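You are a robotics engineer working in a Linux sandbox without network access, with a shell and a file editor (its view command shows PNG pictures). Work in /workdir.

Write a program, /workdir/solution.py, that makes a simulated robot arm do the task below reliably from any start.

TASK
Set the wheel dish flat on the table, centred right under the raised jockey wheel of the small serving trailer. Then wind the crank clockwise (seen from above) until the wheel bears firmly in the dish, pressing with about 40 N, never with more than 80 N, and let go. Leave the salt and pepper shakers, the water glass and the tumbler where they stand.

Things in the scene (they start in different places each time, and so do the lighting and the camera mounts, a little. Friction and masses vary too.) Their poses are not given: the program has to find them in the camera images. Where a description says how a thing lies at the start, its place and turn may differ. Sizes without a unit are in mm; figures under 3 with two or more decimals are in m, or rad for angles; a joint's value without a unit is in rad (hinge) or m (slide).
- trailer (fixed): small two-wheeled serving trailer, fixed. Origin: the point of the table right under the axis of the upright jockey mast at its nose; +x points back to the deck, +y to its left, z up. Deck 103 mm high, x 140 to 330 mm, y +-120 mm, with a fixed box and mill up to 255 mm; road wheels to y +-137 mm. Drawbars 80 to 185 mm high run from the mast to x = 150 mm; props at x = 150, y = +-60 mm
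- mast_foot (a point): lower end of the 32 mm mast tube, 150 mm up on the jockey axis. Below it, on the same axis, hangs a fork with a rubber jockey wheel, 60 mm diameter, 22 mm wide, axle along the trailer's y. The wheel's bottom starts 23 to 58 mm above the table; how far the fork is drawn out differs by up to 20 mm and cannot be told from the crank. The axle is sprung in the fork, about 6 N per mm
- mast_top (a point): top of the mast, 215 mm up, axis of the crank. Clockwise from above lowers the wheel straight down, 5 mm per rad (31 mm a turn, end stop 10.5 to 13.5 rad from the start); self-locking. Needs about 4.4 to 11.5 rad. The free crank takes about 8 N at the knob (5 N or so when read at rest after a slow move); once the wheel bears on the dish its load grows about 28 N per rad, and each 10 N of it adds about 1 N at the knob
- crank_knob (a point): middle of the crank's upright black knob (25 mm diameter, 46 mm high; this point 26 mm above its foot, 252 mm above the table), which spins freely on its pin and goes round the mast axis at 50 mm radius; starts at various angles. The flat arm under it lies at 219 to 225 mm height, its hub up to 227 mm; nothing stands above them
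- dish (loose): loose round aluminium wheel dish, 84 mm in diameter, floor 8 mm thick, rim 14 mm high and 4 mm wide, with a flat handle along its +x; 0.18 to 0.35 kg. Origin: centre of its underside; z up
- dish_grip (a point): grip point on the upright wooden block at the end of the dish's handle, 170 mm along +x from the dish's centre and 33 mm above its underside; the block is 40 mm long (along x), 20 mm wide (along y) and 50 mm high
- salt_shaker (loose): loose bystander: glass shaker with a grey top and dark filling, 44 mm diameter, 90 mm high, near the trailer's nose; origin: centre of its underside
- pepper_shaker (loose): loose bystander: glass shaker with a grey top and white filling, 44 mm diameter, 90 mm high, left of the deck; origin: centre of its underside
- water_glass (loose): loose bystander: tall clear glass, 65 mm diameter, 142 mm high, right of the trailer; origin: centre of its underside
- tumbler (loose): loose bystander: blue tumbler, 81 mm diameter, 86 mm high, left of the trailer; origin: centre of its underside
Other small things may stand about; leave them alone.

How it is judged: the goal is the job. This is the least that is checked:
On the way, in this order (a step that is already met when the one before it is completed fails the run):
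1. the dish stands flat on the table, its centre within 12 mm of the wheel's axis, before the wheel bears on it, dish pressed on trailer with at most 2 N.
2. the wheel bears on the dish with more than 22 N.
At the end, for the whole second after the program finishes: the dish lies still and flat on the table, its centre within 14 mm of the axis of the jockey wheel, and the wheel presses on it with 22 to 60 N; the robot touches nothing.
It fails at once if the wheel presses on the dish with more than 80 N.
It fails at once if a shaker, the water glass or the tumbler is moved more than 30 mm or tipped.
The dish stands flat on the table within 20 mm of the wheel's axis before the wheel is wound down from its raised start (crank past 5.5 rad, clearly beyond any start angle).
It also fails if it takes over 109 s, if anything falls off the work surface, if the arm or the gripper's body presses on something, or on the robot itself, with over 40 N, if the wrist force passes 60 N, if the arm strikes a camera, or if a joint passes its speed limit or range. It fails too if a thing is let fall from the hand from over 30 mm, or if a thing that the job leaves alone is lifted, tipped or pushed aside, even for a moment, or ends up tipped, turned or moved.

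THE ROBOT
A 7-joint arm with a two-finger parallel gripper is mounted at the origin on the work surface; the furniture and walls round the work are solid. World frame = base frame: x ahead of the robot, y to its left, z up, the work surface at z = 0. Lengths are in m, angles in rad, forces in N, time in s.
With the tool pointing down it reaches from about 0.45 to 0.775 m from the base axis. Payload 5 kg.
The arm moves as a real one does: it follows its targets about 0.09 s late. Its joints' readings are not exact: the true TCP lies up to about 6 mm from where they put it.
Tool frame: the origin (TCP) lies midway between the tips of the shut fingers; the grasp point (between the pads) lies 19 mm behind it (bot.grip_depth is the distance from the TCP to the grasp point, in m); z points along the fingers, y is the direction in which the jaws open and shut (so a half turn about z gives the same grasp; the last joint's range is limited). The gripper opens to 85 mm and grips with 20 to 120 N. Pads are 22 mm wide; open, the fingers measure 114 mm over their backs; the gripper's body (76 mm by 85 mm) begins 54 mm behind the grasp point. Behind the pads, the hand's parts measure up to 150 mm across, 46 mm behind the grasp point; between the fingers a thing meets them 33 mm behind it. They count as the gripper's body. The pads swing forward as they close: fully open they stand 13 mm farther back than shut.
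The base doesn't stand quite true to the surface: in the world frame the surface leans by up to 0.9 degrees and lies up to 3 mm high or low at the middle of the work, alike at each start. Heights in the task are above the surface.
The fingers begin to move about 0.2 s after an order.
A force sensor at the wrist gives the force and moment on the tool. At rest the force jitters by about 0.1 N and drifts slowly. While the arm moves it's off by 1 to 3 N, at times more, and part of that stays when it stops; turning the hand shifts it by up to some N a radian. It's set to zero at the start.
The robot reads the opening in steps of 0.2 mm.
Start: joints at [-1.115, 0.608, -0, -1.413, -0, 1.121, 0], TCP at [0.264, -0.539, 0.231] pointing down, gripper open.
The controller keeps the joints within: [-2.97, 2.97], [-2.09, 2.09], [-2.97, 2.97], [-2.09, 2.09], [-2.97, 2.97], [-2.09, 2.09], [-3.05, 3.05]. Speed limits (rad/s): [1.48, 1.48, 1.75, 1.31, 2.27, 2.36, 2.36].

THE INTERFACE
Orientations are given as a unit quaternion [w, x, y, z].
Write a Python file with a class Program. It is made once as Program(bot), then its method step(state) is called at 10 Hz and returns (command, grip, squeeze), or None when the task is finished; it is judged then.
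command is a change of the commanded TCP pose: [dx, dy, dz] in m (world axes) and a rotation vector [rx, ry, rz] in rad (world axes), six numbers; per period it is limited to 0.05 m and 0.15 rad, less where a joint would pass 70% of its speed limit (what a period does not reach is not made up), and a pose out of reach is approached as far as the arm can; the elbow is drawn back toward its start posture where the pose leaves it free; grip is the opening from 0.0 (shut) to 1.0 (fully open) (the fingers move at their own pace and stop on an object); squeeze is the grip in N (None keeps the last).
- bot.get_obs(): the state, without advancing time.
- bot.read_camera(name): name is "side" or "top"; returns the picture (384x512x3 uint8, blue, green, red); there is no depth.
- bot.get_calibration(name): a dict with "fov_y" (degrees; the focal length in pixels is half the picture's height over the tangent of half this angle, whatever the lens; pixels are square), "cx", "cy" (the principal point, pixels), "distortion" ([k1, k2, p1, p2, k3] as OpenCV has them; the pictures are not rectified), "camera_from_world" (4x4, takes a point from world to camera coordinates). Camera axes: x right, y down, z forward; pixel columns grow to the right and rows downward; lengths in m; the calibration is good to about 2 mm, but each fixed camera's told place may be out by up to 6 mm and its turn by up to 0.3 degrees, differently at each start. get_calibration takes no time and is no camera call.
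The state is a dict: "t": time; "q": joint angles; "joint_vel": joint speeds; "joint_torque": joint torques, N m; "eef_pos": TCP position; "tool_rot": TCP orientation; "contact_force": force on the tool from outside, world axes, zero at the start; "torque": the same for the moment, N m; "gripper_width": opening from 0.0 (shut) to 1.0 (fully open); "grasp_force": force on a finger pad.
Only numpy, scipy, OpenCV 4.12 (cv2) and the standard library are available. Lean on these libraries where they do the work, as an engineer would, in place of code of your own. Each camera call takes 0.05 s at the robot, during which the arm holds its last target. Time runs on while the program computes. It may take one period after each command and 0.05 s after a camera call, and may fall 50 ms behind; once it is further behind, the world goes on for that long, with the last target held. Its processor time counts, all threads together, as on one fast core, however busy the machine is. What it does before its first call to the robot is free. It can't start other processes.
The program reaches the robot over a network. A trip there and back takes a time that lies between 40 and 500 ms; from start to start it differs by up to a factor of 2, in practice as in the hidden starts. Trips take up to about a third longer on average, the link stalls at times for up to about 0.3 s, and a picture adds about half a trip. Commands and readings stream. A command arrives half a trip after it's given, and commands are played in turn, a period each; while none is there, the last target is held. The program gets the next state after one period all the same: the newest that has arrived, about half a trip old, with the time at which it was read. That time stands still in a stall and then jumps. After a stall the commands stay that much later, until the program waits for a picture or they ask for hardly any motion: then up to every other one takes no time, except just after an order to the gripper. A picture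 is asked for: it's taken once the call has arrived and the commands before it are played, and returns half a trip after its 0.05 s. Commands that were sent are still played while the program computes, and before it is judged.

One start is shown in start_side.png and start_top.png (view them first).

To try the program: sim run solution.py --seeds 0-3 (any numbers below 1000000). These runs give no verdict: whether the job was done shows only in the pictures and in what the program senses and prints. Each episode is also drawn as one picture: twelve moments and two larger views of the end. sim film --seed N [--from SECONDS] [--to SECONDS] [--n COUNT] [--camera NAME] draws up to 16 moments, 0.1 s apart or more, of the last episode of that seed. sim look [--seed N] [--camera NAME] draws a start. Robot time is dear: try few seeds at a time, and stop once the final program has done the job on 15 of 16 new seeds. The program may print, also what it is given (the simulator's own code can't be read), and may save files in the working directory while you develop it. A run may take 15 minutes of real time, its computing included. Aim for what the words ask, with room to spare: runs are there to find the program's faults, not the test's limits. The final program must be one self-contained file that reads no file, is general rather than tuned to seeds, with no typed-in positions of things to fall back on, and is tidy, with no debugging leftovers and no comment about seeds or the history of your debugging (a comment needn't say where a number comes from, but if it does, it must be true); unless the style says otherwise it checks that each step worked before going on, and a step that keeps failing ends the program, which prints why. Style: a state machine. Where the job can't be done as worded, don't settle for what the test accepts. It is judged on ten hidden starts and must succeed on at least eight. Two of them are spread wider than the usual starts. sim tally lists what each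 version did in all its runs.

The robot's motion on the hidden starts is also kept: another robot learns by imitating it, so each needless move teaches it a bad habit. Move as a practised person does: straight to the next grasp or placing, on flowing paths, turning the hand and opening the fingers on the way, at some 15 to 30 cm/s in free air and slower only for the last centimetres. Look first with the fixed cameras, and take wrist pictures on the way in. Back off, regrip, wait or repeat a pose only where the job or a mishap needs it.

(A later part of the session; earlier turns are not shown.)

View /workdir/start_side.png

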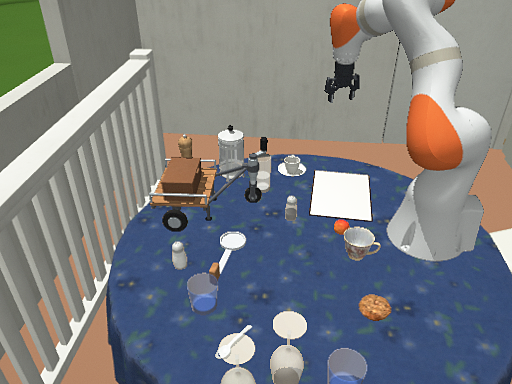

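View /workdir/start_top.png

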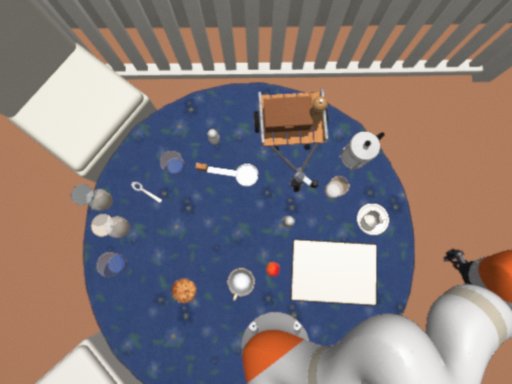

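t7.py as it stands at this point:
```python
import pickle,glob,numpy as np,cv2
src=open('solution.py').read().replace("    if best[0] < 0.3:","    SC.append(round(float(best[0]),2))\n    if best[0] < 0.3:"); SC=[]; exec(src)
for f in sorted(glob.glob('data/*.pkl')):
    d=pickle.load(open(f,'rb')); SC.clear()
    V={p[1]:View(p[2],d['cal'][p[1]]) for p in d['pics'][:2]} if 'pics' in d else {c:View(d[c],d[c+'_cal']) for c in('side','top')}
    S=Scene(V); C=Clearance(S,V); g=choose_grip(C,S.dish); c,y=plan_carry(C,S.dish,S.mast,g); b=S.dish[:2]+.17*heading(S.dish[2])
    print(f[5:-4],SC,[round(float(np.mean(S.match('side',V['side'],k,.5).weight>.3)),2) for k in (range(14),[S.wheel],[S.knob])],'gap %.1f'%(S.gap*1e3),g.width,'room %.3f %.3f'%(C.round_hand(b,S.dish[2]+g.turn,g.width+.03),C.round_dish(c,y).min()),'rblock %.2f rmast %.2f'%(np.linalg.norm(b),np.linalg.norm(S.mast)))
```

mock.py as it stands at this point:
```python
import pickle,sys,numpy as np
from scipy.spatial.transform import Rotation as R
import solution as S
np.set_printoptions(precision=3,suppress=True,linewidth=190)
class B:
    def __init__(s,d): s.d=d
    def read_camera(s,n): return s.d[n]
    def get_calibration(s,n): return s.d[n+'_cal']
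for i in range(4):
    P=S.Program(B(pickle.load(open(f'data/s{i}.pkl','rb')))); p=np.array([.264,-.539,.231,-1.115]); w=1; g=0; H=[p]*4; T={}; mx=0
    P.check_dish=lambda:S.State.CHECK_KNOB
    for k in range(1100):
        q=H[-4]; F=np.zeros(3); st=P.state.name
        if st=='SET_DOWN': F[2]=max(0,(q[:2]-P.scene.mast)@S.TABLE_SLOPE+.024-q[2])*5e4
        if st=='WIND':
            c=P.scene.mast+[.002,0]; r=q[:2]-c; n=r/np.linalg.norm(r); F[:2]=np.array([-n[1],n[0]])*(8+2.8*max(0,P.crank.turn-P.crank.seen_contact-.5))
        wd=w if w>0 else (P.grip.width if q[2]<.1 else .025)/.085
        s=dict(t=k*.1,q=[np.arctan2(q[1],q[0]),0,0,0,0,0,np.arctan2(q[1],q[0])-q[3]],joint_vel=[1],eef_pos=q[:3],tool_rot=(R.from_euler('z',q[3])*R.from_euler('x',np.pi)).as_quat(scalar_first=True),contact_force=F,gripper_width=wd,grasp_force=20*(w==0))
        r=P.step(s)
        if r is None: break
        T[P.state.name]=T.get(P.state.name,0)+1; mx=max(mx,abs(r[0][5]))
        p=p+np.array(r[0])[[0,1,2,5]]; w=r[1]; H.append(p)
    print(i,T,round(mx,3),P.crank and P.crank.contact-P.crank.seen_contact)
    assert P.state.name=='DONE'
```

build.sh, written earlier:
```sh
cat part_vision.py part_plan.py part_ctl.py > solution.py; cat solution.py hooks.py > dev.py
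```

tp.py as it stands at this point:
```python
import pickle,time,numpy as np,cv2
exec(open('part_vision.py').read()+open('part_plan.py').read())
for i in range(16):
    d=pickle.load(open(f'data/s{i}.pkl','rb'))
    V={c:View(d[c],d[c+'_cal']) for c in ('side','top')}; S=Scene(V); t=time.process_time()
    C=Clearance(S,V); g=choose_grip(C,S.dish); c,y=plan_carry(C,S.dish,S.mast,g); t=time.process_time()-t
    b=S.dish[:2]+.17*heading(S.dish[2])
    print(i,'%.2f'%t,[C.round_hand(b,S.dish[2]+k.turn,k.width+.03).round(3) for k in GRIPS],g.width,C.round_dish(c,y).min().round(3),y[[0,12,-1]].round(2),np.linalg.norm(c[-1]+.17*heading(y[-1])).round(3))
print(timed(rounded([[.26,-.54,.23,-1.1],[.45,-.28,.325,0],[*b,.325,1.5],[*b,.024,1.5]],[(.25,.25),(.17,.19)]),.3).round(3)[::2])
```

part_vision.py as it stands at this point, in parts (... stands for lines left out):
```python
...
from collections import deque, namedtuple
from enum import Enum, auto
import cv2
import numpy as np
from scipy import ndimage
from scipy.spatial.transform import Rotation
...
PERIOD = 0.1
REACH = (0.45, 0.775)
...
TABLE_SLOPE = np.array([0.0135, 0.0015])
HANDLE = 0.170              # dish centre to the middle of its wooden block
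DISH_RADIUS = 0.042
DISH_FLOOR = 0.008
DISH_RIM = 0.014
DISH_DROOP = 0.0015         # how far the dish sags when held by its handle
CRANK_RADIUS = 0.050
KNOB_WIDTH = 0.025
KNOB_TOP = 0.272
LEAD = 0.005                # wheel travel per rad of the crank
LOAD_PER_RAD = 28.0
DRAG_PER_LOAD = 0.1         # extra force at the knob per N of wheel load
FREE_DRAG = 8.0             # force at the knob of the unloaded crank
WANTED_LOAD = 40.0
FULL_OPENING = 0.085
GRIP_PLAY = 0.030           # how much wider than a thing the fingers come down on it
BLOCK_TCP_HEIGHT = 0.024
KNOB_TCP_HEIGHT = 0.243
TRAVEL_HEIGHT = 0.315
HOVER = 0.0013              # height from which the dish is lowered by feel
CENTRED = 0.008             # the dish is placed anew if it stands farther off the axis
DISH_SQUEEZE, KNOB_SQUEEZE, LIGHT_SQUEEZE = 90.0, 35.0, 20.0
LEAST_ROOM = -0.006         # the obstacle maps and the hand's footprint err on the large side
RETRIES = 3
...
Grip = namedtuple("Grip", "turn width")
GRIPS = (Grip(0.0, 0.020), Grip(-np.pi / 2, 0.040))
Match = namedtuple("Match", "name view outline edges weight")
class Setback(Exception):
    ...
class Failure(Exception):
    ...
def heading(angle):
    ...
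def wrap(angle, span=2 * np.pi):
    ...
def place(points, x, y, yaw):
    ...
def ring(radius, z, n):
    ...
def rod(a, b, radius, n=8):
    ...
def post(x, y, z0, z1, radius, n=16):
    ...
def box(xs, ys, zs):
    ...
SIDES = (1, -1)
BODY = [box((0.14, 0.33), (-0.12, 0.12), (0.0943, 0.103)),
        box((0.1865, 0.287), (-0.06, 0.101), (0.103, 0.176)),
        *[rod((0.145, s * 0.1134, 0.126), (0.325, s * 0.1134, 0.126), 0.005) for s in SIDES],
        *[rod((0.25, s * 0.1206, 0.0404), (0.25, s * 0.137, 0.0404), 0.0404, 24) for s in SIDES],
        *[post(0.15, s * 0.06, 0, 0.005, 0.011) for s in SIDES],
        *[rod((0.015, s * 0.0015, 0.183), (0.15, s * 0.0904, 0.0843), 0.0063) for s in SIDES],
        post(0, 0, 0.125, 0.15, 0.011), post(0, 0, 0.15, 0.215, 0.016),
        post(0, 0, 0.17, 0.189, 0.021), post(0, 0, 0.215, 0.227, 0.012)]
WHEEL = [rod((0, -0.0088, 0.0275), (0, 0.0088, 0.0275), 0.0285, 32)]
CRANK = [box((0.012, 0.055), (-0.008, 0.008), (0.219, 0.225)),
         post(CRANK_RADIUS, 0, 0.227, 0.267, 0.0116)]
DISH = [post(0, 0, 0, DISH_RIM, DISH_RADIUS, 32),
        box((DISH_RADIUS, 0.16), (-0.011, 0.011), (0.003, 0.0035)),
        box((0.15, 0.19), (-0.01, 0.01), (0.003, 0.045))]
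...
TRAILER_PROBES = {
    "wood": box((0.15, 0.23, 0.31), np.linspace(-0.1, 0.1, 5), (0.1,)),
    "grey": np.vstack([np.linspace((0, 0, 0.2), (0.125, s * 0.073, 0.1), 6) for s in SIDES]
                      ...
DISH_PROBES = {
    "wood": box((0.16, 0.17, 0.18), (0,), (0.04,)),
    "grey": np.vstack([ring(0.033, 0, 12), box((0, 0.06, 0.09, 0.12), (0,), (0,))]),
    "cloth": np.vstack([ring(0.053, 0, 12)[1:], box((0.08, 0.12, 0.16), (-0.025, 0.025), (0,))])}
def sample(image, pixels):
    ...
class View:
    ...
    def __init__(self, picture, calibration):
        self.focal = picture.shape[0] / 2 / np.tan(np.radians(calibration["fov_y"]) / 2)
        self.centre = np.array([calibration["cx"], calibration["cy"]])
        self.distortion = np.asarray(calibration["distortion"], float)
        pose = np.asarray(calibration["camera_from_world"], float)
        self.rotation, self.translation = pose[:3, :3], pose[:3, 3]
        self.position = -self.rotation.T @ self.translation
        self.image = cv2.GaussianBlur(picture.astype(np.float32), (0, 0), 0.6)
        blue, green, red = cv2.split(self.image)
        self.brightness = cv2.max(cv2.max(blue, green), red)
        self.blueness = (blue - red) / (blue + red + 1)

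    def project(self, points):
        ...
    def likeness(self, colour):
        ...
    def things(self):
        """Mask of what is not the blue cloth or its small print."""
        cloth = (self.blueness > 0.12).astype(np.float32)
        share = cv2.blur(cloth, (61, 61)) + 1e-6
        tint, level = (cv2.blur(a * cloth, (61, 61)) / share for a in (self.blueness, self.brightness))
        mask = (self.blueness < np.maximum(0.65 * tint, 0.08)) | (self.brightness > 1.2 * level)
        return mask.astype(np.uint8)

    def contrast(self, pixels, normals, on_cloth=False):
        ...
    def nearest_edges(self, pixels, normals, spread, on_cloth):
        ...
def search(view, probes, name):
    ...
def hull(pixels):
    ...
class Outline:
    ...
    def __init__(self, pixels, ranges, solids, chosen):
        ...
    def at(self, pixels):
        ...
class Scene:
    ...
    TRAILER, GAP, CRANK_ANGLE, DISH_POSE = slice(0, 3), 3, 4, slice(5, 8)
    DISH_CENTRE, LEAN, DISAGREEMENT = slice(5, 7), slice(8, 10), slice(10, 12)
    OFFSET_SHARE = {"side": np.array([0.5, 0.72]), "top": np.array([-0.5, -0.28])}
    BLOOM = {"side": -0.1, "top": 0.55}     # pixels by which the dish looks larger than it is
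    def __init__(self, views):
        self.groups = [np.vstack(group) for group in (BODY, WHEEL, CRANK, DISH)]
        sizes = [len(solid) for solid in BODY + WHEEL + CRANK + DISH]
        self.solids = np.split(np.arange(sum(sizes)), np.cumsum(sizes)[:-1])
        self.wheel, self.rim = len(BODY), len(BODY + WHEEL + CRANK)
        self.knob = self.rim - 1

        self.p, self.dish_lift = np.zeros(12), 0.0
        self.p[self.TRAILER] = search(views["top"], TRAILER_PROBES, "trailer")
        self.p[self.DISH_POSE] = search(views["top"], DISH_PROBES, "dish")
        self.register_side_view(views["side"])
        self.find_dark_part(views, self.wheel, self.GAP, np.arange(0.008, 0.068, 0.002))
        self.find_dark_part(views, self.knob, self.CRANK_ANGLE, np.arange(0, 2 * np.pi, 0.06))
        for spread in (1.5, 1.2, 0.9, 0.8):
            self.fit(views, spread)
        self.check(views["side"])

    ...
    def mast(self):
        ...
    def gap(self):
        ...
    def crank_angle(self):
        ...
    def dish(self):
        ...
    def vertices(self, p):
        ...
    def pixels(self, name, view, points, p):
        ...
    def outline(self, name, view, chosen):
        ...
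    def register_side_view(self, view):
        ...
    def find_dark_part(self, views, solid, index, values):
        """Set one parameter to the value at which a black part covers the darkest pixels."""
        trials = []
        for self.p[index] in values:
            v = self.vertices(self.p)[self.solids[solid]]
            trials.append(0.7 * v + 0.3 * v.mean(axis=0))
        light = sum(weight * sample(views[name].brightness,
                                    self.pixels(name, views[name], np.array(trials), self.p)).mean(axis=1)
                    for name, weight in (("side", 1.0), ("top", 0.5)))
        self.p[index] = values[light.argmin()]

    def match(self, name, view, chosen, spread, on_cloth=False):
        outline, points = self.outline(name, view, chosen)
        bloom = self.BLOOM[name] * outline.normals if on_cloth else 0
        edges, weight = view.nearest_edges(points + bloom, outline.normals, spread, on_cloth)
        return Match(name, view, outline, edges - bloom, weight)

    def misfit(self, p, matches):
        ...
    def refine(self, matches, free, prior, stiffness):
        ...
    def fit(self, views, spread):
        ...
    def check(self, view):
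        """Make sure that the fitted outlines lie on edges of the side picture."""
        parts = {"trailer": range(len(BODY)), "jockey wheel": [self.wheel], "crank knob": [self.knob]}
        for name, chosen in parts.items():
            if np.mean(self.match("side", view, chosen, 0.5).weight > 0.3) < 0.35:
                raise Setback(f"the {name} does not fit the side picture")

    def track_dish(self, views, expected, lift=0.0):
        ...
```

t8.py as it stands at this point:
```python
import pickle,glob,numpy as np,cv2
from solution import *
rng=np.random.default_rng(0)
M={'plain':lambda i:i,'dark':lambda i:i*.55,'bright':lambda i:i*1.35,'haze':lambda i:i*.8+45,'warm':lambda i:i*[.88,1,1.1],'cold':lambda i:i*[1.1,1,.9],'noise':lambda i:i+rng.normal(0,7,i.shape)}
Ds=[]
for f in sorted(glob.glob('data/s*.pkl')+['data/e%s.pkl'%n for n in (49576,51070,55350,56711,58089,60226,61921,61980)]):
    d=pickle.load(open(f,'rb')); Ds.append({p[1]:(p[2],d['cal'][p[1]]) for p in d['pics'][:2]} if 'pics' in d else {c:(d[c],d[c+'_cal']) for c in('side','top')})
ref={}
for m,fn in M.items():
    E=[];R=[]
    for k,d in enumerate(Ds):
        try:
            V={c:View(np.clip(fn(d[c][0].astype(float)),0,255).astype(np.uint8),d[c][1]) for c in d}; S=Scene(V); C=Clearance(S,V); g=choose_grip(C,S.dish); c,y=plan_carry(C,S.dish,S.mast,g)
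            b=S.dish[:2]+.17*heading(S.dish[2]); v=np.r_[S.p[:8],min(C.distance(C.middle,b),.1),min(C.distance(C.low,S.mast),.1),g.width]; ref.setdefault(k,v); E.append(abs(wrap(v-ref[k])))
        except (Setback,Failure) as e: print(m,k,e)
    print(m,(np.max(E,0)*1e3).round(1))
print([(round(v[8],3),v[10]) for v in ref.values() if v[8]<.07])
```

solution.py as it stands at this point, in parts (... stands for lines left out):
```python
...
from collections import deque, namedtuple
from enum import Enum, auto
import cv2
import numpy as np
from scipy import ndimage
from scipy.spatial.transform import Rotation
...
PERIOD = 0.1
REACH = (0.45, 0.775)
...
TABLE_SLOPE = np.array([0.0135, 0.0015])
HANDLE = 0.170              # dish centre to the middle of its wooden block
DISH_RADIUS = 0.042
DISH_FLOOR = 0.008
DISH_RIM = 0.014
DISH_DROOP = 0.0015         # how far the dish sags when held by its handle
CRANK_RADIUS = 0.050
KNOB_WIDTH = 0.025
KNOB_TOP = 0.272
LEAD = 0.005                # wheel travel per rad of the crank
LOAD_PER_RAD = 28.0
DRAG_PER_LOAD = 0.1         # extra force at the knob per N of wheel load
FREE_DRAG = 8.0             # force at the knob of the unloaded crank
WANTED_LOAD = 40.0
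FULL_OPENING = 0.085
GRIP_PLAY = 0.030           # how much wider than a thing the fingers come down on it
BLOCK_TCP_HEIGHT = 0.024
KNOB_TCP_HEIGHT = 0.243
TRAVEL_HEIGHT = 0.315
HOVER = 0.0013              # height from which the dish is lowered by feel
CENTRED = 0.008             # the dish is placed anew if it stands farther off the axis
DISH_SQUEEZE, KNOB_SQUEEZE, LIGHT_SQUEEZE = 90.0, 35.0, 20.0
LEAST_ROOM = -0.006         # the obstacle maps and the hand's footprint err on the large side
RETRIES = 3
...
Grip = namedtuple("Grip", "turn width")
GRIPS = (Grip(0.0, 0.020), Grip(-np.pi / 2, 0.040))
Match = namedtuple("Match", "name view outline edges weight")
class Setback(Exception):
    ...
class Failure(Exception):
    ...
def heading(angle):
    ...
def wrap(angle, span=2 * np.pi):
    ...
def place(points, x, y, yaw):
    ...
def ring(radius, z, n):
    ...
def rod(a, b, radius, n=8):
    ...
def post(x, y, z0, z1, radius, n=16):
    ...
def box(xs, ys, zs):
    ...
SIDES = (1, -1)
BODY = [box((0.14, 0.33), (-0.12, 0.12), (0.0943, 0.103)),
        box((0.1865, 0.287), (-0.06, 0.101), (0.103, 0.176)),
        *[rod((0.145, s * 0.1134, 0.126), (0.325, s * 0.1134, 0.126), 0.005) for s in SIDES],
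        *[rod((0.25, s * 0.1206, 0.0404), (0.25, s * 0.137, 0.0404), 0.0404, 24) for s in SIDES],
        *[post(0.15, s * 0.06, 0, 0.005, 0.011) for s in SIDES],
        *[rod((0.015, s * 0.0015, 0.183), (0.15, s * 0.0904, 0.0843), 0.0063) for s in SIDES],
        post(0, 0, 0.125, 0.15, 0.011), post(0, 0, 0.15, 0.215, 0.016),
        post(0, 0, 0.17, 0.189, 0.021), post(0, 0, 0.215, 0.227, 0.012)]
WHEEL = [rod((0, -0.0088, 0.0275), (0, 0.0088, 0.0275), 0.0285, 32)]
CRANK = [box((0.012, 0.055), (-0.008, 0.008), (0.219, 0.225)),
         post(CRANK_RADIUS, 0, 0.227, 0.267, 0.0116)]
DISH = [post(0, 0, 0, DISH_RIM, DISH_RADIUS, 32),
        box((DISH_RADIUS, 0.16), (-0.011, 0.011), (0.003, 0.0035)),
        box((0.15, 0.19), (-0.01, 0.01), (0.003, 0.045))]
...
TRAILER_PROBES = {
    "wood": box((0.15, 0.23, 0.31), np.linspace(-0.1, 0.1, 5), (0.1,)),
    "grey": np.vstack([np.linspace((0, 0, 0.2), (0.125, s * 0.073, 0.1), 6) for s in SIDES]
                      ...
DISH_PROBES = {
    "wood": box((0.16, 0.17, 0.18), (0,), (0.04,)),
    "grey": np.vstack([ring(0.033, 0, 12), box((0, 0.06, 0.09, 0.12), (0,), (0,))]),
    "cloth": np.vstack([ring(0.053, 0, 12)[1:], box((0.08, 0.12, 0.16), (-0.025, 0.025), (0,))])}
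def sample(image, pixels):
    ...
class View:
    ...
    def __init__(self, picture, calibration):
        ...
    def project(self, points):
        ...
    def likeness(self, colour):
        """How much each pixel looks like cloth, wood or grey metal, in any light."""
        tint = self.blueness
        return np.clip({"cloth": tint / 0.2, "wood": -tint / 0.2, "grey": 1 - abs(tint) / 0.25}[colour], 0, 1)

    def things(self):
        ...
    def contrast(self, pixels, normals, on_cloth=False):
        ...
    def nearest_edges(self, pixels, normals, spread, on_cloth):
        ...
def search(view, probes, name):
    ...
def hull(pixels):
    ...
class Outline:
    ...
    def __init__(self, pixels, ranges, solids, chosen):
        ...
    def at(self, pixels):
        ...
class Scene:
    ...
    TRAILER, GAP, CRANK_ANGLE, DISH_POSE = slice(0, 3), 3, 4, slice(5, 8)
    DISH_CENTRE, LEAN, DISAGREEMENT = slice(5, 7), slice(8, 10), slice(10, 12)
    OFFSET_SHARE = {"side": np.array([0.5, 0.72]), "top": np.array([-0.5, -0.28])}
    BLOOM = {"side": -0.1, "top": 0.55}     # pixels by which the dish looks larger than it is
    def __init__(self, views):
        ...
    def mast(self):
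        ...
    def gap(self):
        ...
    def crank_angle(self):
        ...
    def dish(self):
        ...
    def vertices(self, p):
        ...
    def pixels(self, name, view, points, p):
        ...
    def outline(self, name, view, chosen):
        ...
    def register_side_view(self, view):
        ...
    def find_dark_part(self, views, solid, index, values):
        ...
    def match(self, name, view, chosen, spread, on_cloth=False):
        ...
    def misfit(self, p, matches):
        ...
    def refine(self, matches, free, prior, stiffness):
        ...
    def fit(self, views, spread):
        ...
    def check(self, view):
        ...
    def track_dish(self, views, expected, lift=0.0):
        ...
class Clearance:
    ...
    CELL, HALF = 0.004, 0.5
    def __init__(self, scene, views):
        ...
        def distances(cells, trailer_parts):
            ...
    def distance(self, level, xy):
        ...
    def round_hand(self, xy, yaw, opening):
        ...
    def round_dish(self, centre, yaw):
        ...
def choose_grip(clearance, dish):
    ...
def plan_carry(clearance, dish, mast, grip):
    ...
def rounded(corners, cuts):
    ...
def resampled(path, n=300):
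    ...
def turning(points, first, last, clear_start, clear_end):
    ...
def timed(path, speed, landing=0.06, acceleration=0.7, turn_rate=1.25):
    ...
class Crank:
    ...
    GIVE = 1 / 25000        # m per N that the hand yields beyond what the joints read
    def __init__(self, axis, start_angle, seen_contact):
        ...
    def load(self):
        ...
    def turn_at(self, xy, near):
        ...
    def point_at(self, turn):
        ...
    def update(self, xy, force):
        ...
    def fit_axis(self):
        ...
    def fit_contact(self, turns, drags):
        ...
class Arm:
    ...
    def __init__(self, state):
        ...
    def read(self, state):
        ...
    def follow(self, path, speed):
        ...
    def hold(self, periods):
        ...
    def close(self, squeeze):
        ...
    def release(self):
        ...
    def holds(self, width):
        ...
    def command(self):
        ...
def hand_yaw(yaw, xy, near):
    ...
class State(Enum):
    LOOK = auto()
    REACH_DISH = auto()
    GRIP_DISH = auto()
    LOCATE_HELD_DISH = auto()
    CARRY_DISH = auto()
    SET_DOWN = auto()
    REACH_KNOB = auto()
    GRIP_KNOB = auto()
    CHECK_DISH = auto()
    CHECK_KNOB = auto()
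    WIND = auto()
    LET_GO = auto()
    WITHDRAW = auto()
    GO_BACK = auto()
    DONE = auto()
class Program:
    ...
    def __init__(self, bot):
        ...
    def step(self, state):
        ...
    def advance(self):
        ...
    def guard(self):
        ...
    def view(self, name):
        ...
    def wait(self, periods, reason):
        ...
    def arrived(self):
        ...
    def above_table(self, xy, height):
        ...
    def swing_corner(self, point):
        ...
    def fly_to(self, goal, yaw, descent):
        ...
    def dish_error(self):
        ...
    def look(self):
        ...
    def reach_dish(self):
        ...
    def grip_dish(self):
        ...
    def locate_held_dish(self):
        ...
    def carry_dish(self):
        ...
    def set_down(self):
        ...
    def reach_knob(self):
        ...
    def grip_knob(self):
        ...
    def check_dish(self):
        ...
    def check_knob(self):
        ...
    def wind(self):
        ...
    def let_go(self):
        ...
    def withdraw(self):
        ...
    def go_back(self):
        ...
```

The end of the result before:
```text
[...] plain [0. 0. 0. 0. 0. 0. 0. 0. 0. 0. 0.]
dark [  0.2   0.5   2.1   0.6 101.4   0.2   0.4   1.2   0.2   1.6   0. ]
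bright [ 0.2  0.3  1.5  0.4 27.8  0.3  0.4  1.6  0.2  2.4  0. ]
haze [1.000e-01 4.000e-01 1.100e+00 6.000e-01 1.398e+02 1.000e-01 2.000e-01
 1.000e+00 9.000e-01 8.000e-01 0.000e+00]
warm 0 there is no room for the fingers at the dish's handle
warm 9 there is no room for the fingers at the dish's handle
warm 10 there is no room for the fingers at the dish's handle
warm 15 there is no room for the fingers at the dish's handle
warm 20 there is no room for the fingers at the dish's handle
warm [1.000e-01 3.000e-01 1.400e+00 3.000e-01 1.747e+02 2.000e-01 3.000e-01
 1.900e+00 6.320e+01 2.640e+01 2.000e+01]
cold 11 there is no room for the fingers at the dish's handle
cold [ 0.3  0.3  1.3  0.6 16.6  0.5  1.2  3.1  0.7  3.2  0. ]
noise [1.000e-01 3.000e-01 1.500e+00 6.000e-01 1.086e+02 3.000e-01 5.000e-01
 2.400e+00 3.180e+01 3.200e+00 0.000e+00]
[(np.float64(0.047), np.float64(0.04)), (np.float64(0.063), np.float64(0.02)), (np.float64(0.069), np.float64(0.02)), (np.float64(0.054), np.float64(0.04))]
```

```bash
cd /workdir; python3 - <<'E'
def rep(s,a,b):
    assert a in s,a
    return s.replace(a,b)
s=open('part_vision.py').read()
s=rep(s,"cloth = (self.blueness > 0.12).astype(np.float32)","cloth = (self.blueness > 0.45 * np.percentile(self.blueness, 85)).astype(np.float32)")
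s=rep(s,"(self.blueness < np.maximum(0.65 * tint, 0.08))","(self.blueness < 0.62 * tint) | (share < 0.02)")
s=rep(s,'''        for spread in (1.5, 1.2, 0.9, 0.8):
            self.fit(views, spread)
''','''        for spread in (1.5, 1.2):
            self.fit(views, spread)
        self.align_crank(views)
        for spread in (0.9, 0.8):
            self.fit(views, spread)
''')
s=rep(s,'''    def match(self, name''','''    def align_crank(self, views):
        """Turn the crank to where its outline meets most contrast, as dark things may stand behind it."""
        angles, score = self.crank_angle + np.arange(-0.4, 0.401, 0.02), 0
        outlines = {name: self.outline(name, view, [self.knob - 1, self.knob])[0] for name, view in views.items()}
        trials = []
        for self.p[self.CRANK_ANGLE] in angles:
            trials.append(self.vertices(self.p))
        for name, view in views.items():
            points = np.array([outlines[name].at(self.pixels(name, view, v, self.p)) for v in trials])
            score = score + np.sqrt(view.contrast(points, outlines[name].normals)).sum(axis=1)
        self.p[self.CRANK_ANGLE] = angles[score.argmax()]

    def match(self, name''')
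s=s.replace('''        for self.p[index] in values:
''','''        for value in values:
            self.p[index] = value
''').replace('''        for self.p[self.CRANK_ANGLE] in angles:
''','''        for angle in angles:
            self.p[self.CRANK_ANGLE] = angle
''')
open('part_vision.py','w').write(s)
E
sh build.sh; sed -i 's/print(m,(np.max(E,0)\*1e3).round(1))/np.set_printoptions(suppress=True,linewidth=150); print(m,(np.max(E,0)*1e3).round(1),np.argmax(E,0)[[4,8]])/' t8.py; echo "print([round(v[4],3) for v in ref.values()])" >> t8.py; OMP_NUM_THREADS=1 python3 t8.py
```

```text
plain [0. 0. 0. 0. 0. 0. 0. 0. 0. 0. 0.] [0 0]
dark [ 0.2  0.5  1.4  0.5 25.3  0.2  0.4  1.3  0.2  1.6  0. ] [4 8]
bright [0.2 0.3 1.5 0.4 9.9 0.3 0.4 1.6 0.2 1.6 0. ] [18  7]
haze [ 0.1  0.2  1.   0.4 11.5  0.2  0.2  1.   1.1  2.4  0. ] [10 20]
warm 0 there is no room for the fingers at the dish's handle
warm 9 there is no room for the fingers at the dish's handle
warm 10 there is no room for the fingers at the dish's handle
warm 15 there is no room for the fingers at the dish's handle
warm 20 there is no room for the fingers at the dish's handle
warm [ 0.1  0.3  1.2  0.3  9.6  0.2  0.3  1.9 35.4 23.2 20. ] [16 17]
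cold 11 there is no room for the fingers at the dish's handle
cold [ 0.2  0.3  1.8  0.6 12.   0.4  1.1  3.5  0.4  2.4  0. ] [ 9 11]
noise [ 0.2  0.3  1.5  0.6 15.2  0.3  0.6  2.4 31.8  2.4  0. ] [ 8 22]
[(np.float64(0.047), np.float64(0.04)), (np.float64(0.063), np.float64(0.02)), (np.float64(0.069), np.float64(0.02)), (np.float64(0.054), np.float64(0.04))]
[np.float64(2.915), np.float64(4.727), np.float64(3.181), np.float64(3.319), np.float64(2.508), np.float64(3.485), np.float64(2.448), np.float64(4.222), np.float64(3.554), np.float64(3.73), np.float64(3.756), np.float64(2.348), np.float64(2.359), np.float64(2.384), np.float64(4.009), np.float64(3.576), np.float64(4.34), np.float64(3.279), np.float64(2.566), np.float64(4.992), np.float64(3.259), np.float64(2.789), np.float64(4.849), np.float64(5.35)]
```

```bash
cd /workdir; cat > t9.py <<'E'
exec(open('t8.py').read().split('ref={}')[0])
T=[]
for m,k in (('warm',0),('warm',9),('warm',15),('cold',11)):
    d=Ds[k]; V={c:View(np.clip(M[m](d[c][0].astype(float)),0,255).astype(np.uint8),d[c][1]) for c in d}; S=Scene(V); print(S.dish)
    T.append(np.vstack([np.hstack([V[c].image.astype(np.uint8)[60:330,100:350],cv2.cvtColor(V[c].things()[60:330,100:350]*255,8)]) for c in V]))
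cv2.imwrite('z.png',np.hstack(T))
E
python3 t9.py
```

View /workdir/z.png

```text
[0.72359312 0.36360129 0.39743642]
[ 0.6057209  -0.11174628  6.07959242]
[ 0.58787931 -0.04296536  0.24866928]
[ 0.55888421 -0.32825269  5.27112713]
```

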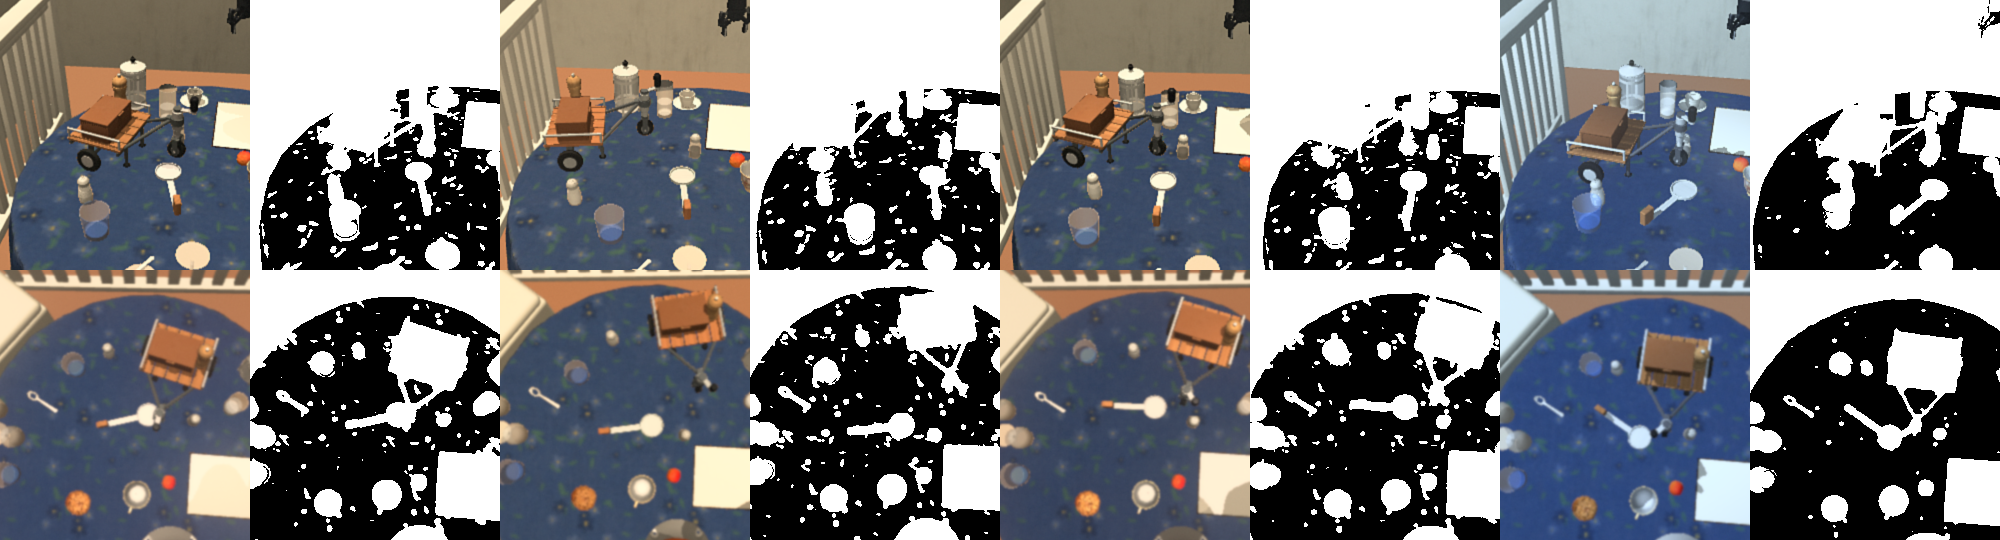

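```bash
cd /workdir; python3 - <<'E'
def rep(s,a,b):
    assert a in s,a
    return s.replace(a,b)
s=open('part_vision.py').read()
s=rep(s,'''        blue, green, red = cv2.split(self.image)
''','''        # White balance, on the nearly neutral surfaces: the arm, the walls and the railing.
        colours = self.image[::4, ::4].reshape(-1, 3)
        neutral = colours[np.ptp(colours, axis=1) < 0.3 * colours.max(axis=1)]
        self.image /= np.median(neutral / neutral.mean(axis=1, keepdims=True), axis=0)
        blue, green, red = cv2.split(self.image)
''')
s=rep(s,'''"crank knob": [self.knob]}''','''"crank knob": [self.knob],
                 "dish": range(self.rim, len(self.solids))}''')
open('part_vision.py','w').write(s)
E
sh build.sh; export OMP_NUM_THREADS=1; python3 t8.py | head -20; python3 t7.py | awk '{print $1,$2,$3,$4,$5,$6,$8,$9,$11,$12}' | head -20;  python3 mock.py | tail -1
```

```text
plain [0. 0. 0. 0. 0. 0. 0. 0. 0. 0. 0.] [0 0]
dark [ 0.2  0.3  2.   0.7 20.   0.3  0.6  1.9  0.2  0.8  0. ] [4 8]
bright [0.1 0.4 1.4 0.3 8.9 0.3 0.4 2.5 0.4 0.  0. ] [ 3 16]
haze [ 0.1  0.2  1.1  0.4 10.8  0.1  0.2  1.6  0.9  0.8  0. ] [ 4 12]
warm [0.1 0.2 0.8 0.5 9.9 0.3 0.3 2.9 0.2 0.  0. ] [15  7]
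cold [0.1 0.1 0.8 0.4 8.4 0.5 0.8 2.7 0.4 0.8 0. ] [4 3]
noise [ 0.3  0.5  1.8  1.  54.8  0.4  0.6  2.4  1.6  2.4  0. ] [20 12]
[(np.float64(0.047), np.float64(0.04)), (np.float64(0.063), np.float64(0.02)), (np.float64(0.069), np.float64(0.02)), (np.float64(0.054), np.float64(0.04))]
[np.float64(2.919), np.float64(4.725), np.float64(3.176), np.float64(3.31), np.float64(2.507), np.float64(3.489), np.float64(2.444), np.float64(4.225), np.float64(3.56), np.float64(3.73), np.float64(3.761), np.float64(2.351), np.float64(2.361), np.float64(2.382), np.float64(4.014), np.float64(3.576), np.float64(4.341), np.float64(3.276), np.float64(2.568), np.float64(4.99), np.float64(3.257), np.float64(2.792), np.float64(4.848), np.float64(5.351)]
e47109 [0.72, 0.91] [0.82, 0.94, 0.8] 45.8 0.02 0.098 0.031
e47863 [0.7, 0.88] [0.87, 0.93, 0.98] 31.8 0.02 0.070 0.024
e49576 [0.74, 0.7] [0.8, 0.96, 0.79] 44.2 0.02 0.096 0.066
e50216 [0.68, 0.85] [0.84, 1.0, 1.0] 39.6 0.02 0.042 0.026
e51070 [0.71, 0.89] [0.84, 1.0, 1.0] 39.2 0.02 0.074 0.023
e52859 [0.69, 0.89] [0.8, 0.88, 0.95] 47.8 0.02 0.103 0.082
e54373 [0.73, 0.81] [0.81, 1.0, 1.0] 37.7 0.02 0.083 0.038
e55350 [0.67, 0.9] [0.84, 0.89, 0.85] 32.8 0.02 0.148 0.049
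e56449 [0.77, 0.87] [0.82, 0.89, 1.0] 31.7 0.02 0.102 0.023
e56711 [0.73, 0.93] [0.83, 1.0, 0.9] 39.4 0.02 0.026 0.065
e57238 [0.74, 0.91] [0.83, 0.96, 0.59] 45.0 0.04 0.036 0.038
e57450 [0.69, 0.81] [0.81, 0.95, 0.97] 39.5 0.02 0.065 0.057
e58089 [0.73, 0.87] [0.83, 1.0, 1.0] 39.1 0.02 0.110 0.084
e58153 [0.75, 0.9] [0.8, 0.98, 1.0] 31.2 0.04 0.025 0.038
e58554 [0.71, 0.91] [0.82, 0.92, 1.0] 25.0 0.02 0.048 0.056
e58796 [0.7, 0.86] [0.84, 0.92, 1.0] 49.9 0.02 0.124 0.038
e60226 [0.77, 0.9] [0.8, 0.95, 1.0] 43.6 0.02 0.141 0.089
e61921 [0.71, 0.9] [0.81, 1.0, 1.0] 40.0 0.02 0.132 0.065
e61980 [0.74, 0.87] [0.8, 0.98, 0.93] 53.5 0.02 0.030 0.076
e63868 [0.72, 0.88] [0.8, 0.98, 0.98] 34.4 0.02 0.106 0.073
3 {'GRIP_DISH': 46, 'LOCATE_HELD_DISH': 9, 'SET_DOWN': 35, 'REACH_KNOB': 3, 'GRIP_KNOB': 24, 'CHECK_DISH': 3, 'WIND': 74, 'WITHDRAW': 11} 0.123 0.471980507133809
```

```bash
cd /workdir; python3 - <<'E'
s=open('part_vision.py').read()
a='''        return np.clip({"cloth": tint / 0.2, "wood": -tint / 0.2, "grey": 1 - abs(tint) / 0.25}[colour], 0, 1)'''
assert a in s
s=s.replace(a,'''        return {"cloth": tint / 0.22, "wood": -tint / 0.2, "grey": 1.15 - abs(tint) / 0.25}[colour].clip(0, 1)''')
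open('part_vision.py','w').write(s)
E
sh build.sh; export OMP_NUM_THREADS=1; python3 t8.py | head -7; cat > t10.py <<'E'
import pickle,glob
from solution import *
for n in (49576,51070,55350,60226,61921,61980,52859,47863,56449,57238,58554,57450):
    e=pickle.load(open(f'data/e{n}.pkl','rb')); P=e['pics']; S=Scene({p[1]:View(p[2],e['cal'][p[1]]) for p in P[:2]}); d0=S.dish.copy(); V={}; o=[]
    for p in P[2:]:
        v=View(p[2],e['cal'][p[1]])
        if p[0]=='LOCATE_HELD_DISH': V[p[1]]=v; ok=S.track_dish(V,d0,.0065); s=S.dish[:2]-d0[:2]; o.append((p[1],bool(ok),round(s@heading(d0[2])*1e3,1),round(s@heading(d0[2]+1.57)*1e3,1)))
        if p[0]=='CHECK_DISH': ok=S.track_dish({'side':v},np.r_[S.mast,d0[2]]); o.append(('chk',bool(ok),*((S.dish[:2]-S.mast)*1e3).round(1)))
    print(n,*[' '.join(map(str,k))+' |' for k in o])
E
python3 t10.py; python3 mock.py | tail -1 && sim run solution.py --seeds 200-207 | grep -v drawn | head -60
```

```text
plain [0. 0. 0. 0. 0. 0. 0. 0. 0. 0. 0.] [0 0]
dark [ 0.2  0.4  2.   0.8 21.5  0.3  0.6  2.2  0.3  0.8  0. ] [5 3]
bright [0.2 0.3 1.3 0.3 6.3 0.3 0.4 2.4 0.2 0.  0. ] [18 13]
haze [ 0.1  0.3  1.2  0.5 10.8  0.1  0.3  1.6  1.   0.8  0. ] [ 4 12]
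warm [0.1 0.2 0.8 0.5 8.5 0.4 0.2 2.7 0.2 0.  0. ] [15  3]
cold [0.1 0.1 0.7 0.3 8.1 0.4 0.4 3.6 0.2 0.  0. ] [ 4 20]
noise [ 0.1  0.5  1.6  0.8 24.6  0.4  0.5  2.7  1.3  2.4  0. ] [21 12]
49576 top True 0.6 -0.7 | chk True 0.5 -1.3 |
51070 top True -1.4 -3.2 | chk True -0.1 0.3 |
55350 top True -1.2 2.3 | chk True 0.7 -0.6 |
60226 top True -1.2 -2.7 | chk True 0.3 -0.5 |
61921 top True -3.1 -2.1 | chk True -0.5 -0.3 |
61980 top True -0.7 -1.6 | chk True -0.1 -0.4 |
52859 top True 1.0 -3.1 | chk True 2.6 -0.7 |
47863 top False -9.0 -12.2 | side True 1.4 -0.2 | chk True 1.0 -0.8 |
56449 top True -0.8 0.6 | chk True 0.6 0.0 |
57238 top True -0.6 -1.5 | chk True 0.1 -0.0 |
58554 top False -1.6 -0.9 | side True 2.3 2.3 | chk True 1.2 0.2 |
57450 top True 0.5 -2.0 | chk True 3.2 -1.0 |
3 {'GRIP_DISH': 46, 'LOCATE_HELD_DISH': 9, 'SET_DOWN': 35, 'REACH_KNOB': 3, 'GRIP_KNOB': 24, 'CHECK_DISH': 3, 'WIND': 74, 'WITHDRAW': 11} 0.123 0.47234750723952956
seed 200: ran (22.77 s, 0.26 s of it while the program computed)
  peaks (forces smoothed over 0.04 s; joint_speed as a share of its limit): {'wrist_N': 13.01, 'joint_speed': 0.41}
  printed:
    Done: the dish is 2.2 mm off the axis, the wheel's load is about 38 N
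seed 201: ran (20.09 s, 0.31 s of it while the program computed)
  peaks (forces smoothed over 0.04 s; joint_speed as a share of its limit): {'wrist_N': 14.35, 'joint_speed': 0.55}
  printed:
    Done: the dish is 0.3 mm off the axis, the wheel's load is about 39 N
seed 202: ran (20.71 s, 0.42 s of it while the program computed)
  peaks (forces smoothed over 0.04 s; joint_speed as a share of its limit): {'wrist_N': 19.01, 'joint_speed': 0.42}
  printed:
    Done: the dish is 2.0 mm off the axis, the wheel's load is about 40 N
seed 203: ran (21.47 s, 0.38 s of it while the program computed)
  peaks (forces smoothed over 0.04 s; joint_speed as a share of its limit): {'wrist_N': 17.8, 'joint_speed': 0.44}
  printed:
    Done: the dish is 2.4 mm off the axis, the wheel's load is about 38 N
seed 204: ran (19.81 s, 0.2 s of it while the program computed)
  peaks (forces smoothed over 0.04 s; joint_speed as a share of its limit): {'wrist_N': 16.08, 'joint_speed': 0.55}
  printed:
    Done: the dish is 1.0 mm off the axis, the wheel's load is about 39 N
seed 205: ran (19.87 s, 0.23 s of it while the program computed)
  peaks (forces smoothed over 0.04 s; joint_speed as a share of its limit): {'wrist_N': 12.71, 'joint_speed': 0.42}
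  printed:
    Done: the dish is 3.4 mm off the axis, the wheel's load is about 39 N
seed 206: ran (20.41 s, 0.37 s of it while the program computed)
  peaks (forces smoothed over 0.04 s; joint_speed as a share of its limit): {'wrist_N': 17.08, 'joint_speed': 0.45}
  printed:
    Done: the dish is 0.3 mm off the axis, the wheel's load is about 39 N
seed 207: ran (19.28 s, 0.54 s of it while the program computed)
  peaks (forces smoothed over 0.04 s; joint_speed as a share of its limit): {'wrist_N': 13.3, 'joint_speed': 0.46}
  printed:
    Done: the dish is 1.6 mm off the axis, the wheel's load is about 39 N
8 run
```

```bash
cd /workdir; sim run solution.py --seeds 208-215 | grep -v drawn | head -60; sim tally | cut -c1-220; python3 - <<'E'
import cv2,glob,numpy as np
T=[]
for s in range(200,216):
    im=cv2.imread(sorted(glob.glob(f'/workdir/pics/film_*_{s}.png'))[-1]); t=cv2.resize(im[800:1060,720:1000],None,fx=1.7,fy=1.7,interpolation=2); cv2.putText(t,str(s),(5,20),0,.7,(0,255,255),2); T.append(t)
cv2.imwrite('/workdir/z.png',np.vstack([np.hstack(T[i:i+4]) for i in range(0,16,4)]))
E
```

View /workdir/z.png

```text
seed 208: ran (22.59 s, 0.58 s of it while the program computed)
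  peaks (forces smoothed over 0.04 s; joint_speed as a share of its limit): {'wrist_N': 20.94, 'joint_speed': 0.44}
  printed:
    Done: the dish is 0.5 mm off the axis, the wheel's load is about 39 N
seed 209: ran (22.67 s, 0.54 s of it while the program computed)
  peaks (forces smoothed over 0.04 s; joint_speed as a share of its limit): {'wrist_N': 20.09, 'joint_speed': 0.39}
  printed:
    Done: the dish is 2.1 mm off the axis, the wheel's load is about 40 N
seed 210: ran (22.49 s, 0.42 s of it while the program computed)
  peaks (forces smoothed over 0.04 s; joint_speed as a share of its limit): {'wrist_N': 30.61, 'joint_speed': 0.5}
  printed:
    Done: the dish is 1.5 mm off the axis, the wheel's load is about 38 N
seed 211: ran (25.39 s, 0.43 s of it while the program computed)
  peaks (forces smoothed over 0.04 s; joint_speed as a share of its limit): {'wrist_N': 20.55, 'joint_speed': 0.46}
  printed:
    Done: the dish is 0.4 mm off the axis, the wheel's load is about 39 N
seed 212: ran (22.47 s, 0.38 s of it while the program computed)
  peaks (forces smoothed over 0.04 s; joint_speed as a share of its limit): {'wrist_N': 14.32, 'joint_speed': 0.41}
  printed:
    Done: the dish is 1.5 mm off the axis, the wheel's load is about 39 N
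seed 213: ran (21.95 s, 0.28 s of it while the program computed)
  peaks (forces smoothed over 0.04 s; joint_speed as a share of its limit): {'wrist_N': 13.0, 'joint_speed': 0.39}
  printed:
    Done: the dish is 3.0 mm off the axis, the wheel's load is about 39 N
seed 214: ran (22.03 s, 0.34 s of it while the program computed)
  peaks (forces smoothed over 0.04 s; joint_speed as a share of its limit): {'wrist_N': 15.57, 'joint_speed': 0.67}
  printed:
    Done: the dish is 0.9 mm off the axis, the wheel's load is about 39 N
seed 215: ran (21.64 s, 0.41 s of it while the program computed)
  peaks (forces smoothed over 0.04 s; joint_speed as a share of its limit): {'wrist_N': 13.58, 'joint_speed': 0.45}
  printed:
    Done: the dish is 1.6 mm off the axis, the wheel's load is about 39 N
8 run
version 1, cap.py: 4 runs, on seeds 0-3; peak wrist force 0 N, highest fall 0 mm, largest shift of a thing to be left alone 0 mm
version 2, cap.py: 16 runs, on seeds 0-15; peak wrist force 0 N, highest fall 0 mm, largest shift of a thing to be left alone 1 mm
version 3, dev.py: 2 runs, on seeds 0-1; peak wrist force 0 N, highest fall 0 mm, largest shift of a thing to be left alone 0 mm
version 4, dev.py: 2 runs, on seeds 0-1; peak wrist force 49 N, highest fall 0 mm, largest shift of a thing to be left alone 0 mm
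version 5, dev.py: 4 runs, on seeds 2-5; peak wrist force 24 N, highest fall 0 mm, largest shift of a thing to be left alone 0 mm
version 6, dev.py: 6 runs, on seeds 6,9,11,13-15; peak wrist force 66 N, highest fall 0 mm, largest shift of a thing to be left alone 0 mm
version 7, dev.py: 3 runs, on seeds 6,13-14; peak wrist force 33 N, highest fall 0 mm, largest shift of a thing to be left alone 0 mm
version 8, dev.py: 5 runs, on seeds 9,11,15,100-101; peak wrist force 25 N, highest fall 0 mm, largest shift of a thing to be left alone 0 mm
version 9, dev_f.py: 1 runs, on seeds 102; peak wrist force 24 N, highest fall 0 mm, largest shift of a thing to be left alone 0 mm
version 10, dev_g.py: 1 runs, on seeds 103; peak wrist force 19 N, highest fall 0 mm, largest shift of a thing to be left alone 0 mm
version 11, dev.py: 4 runs, on seeds 104-107; peak wrist force 23 N, highest fall 0 mm, largest shift of a thing to be left alone 1 mm
version 12, solution.py as it stands: 16 runs, on seeds 200-215; peak wrist force 31 N, highest fall 0 mm, largest shift of a thing to be left alone 0 mm
```

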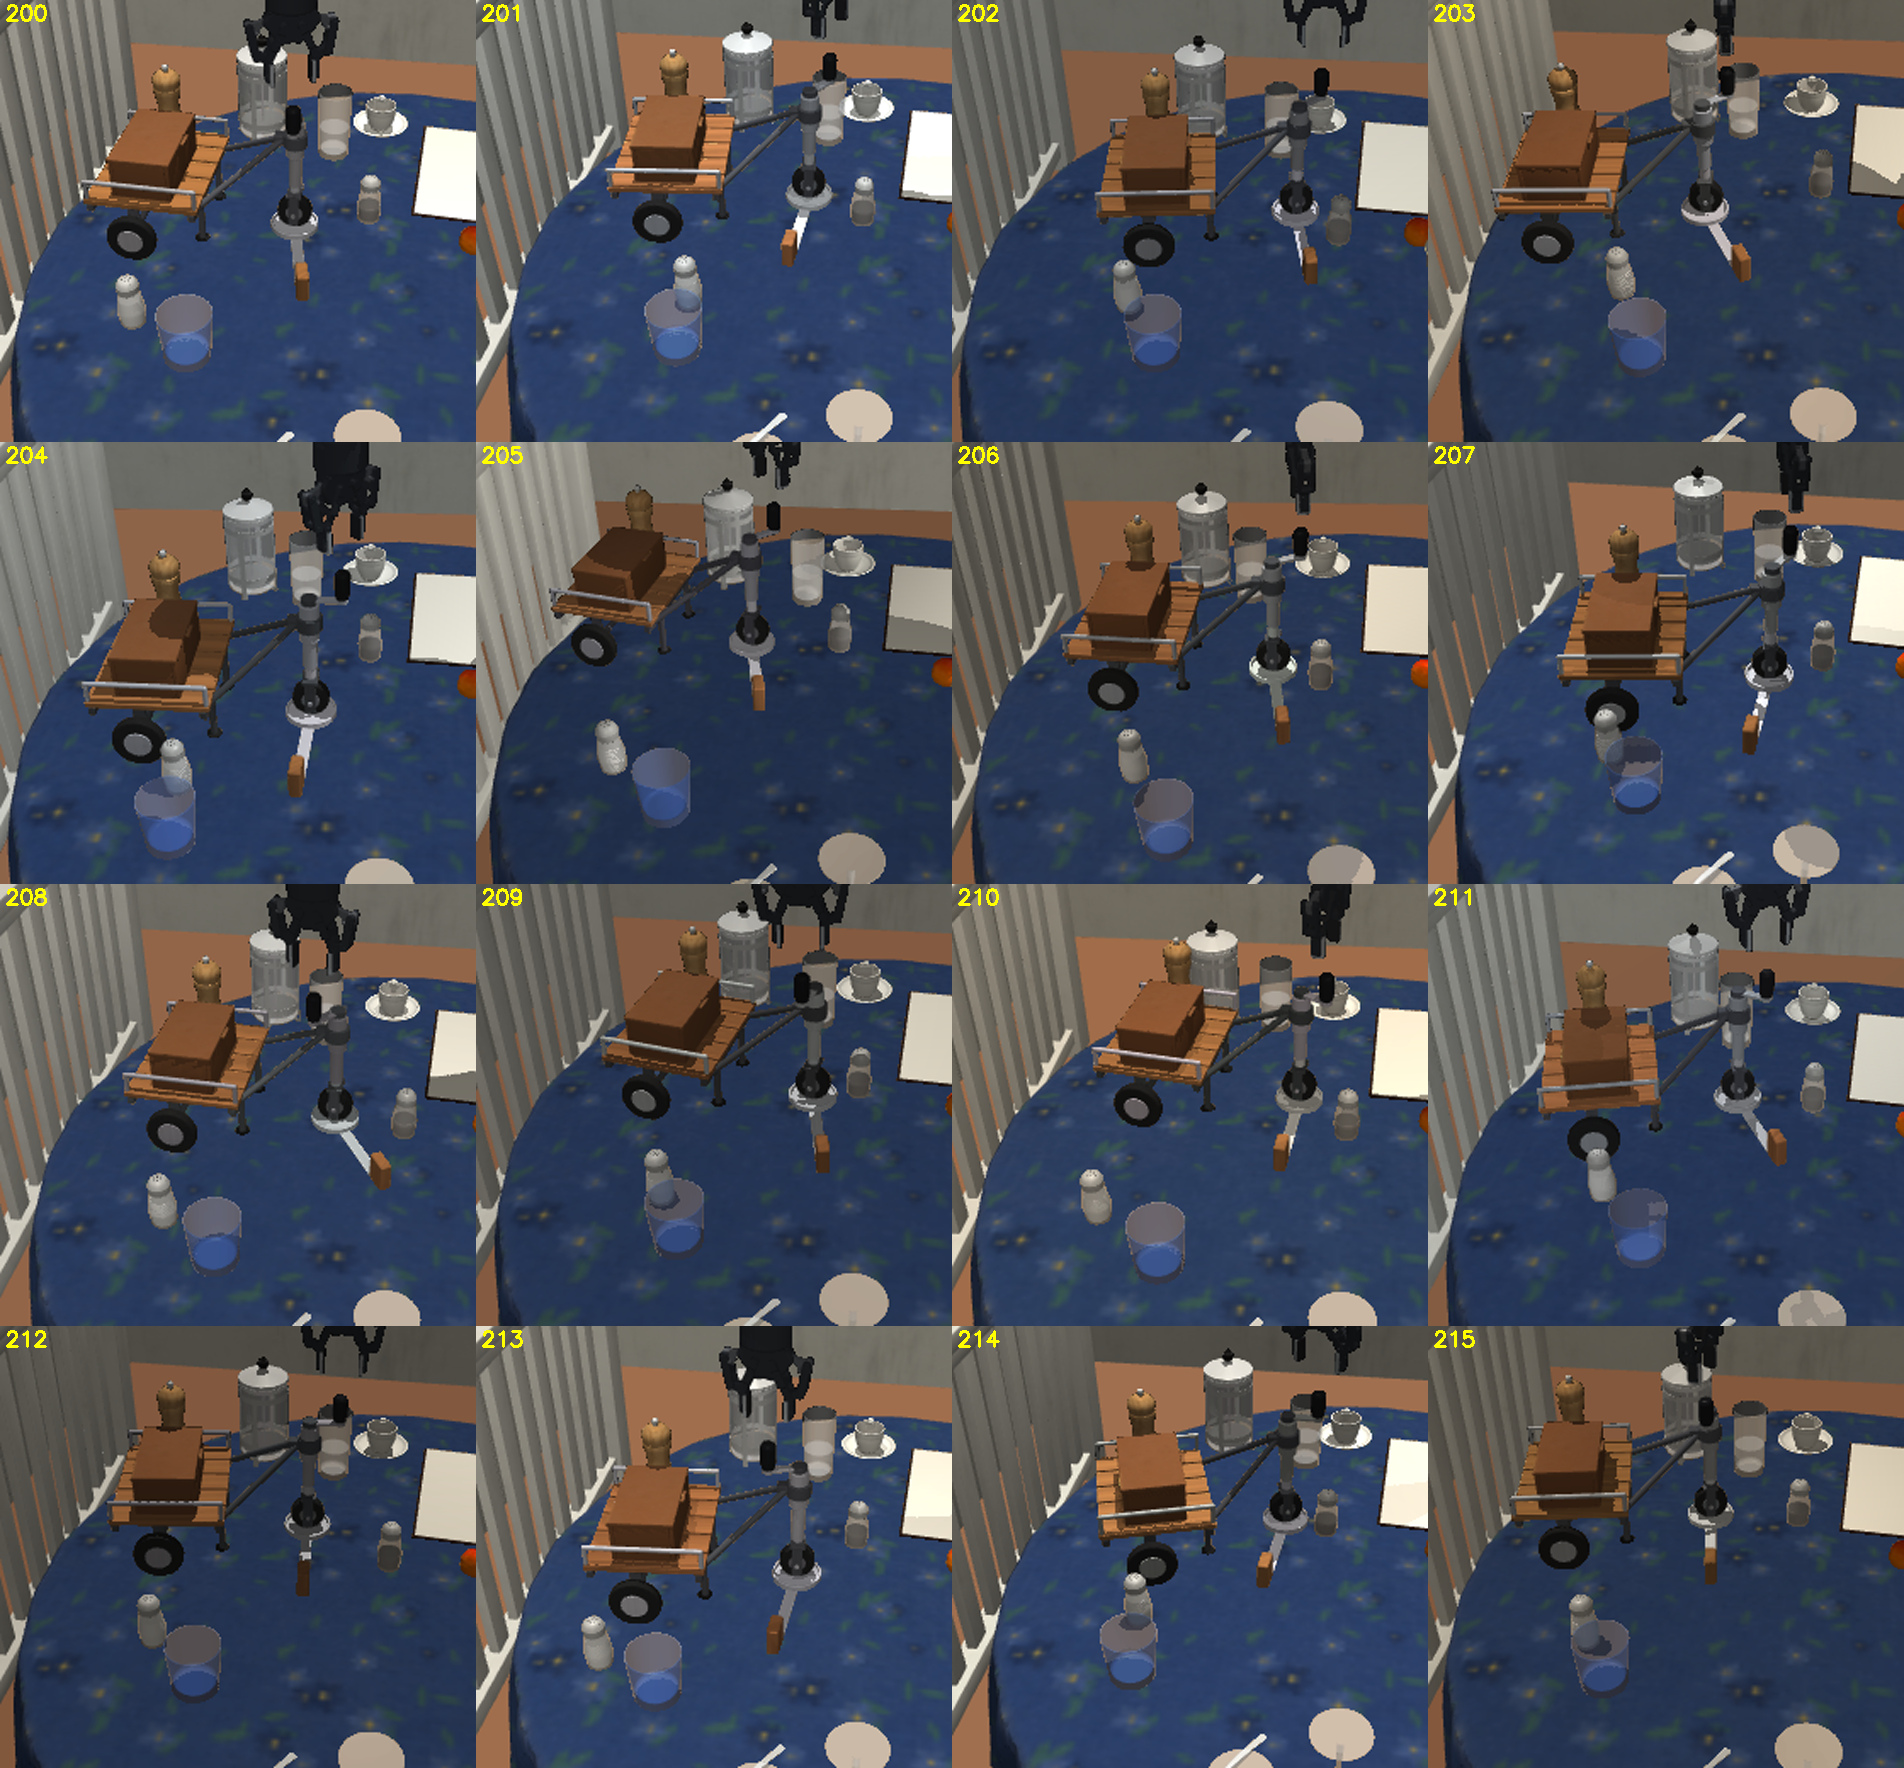

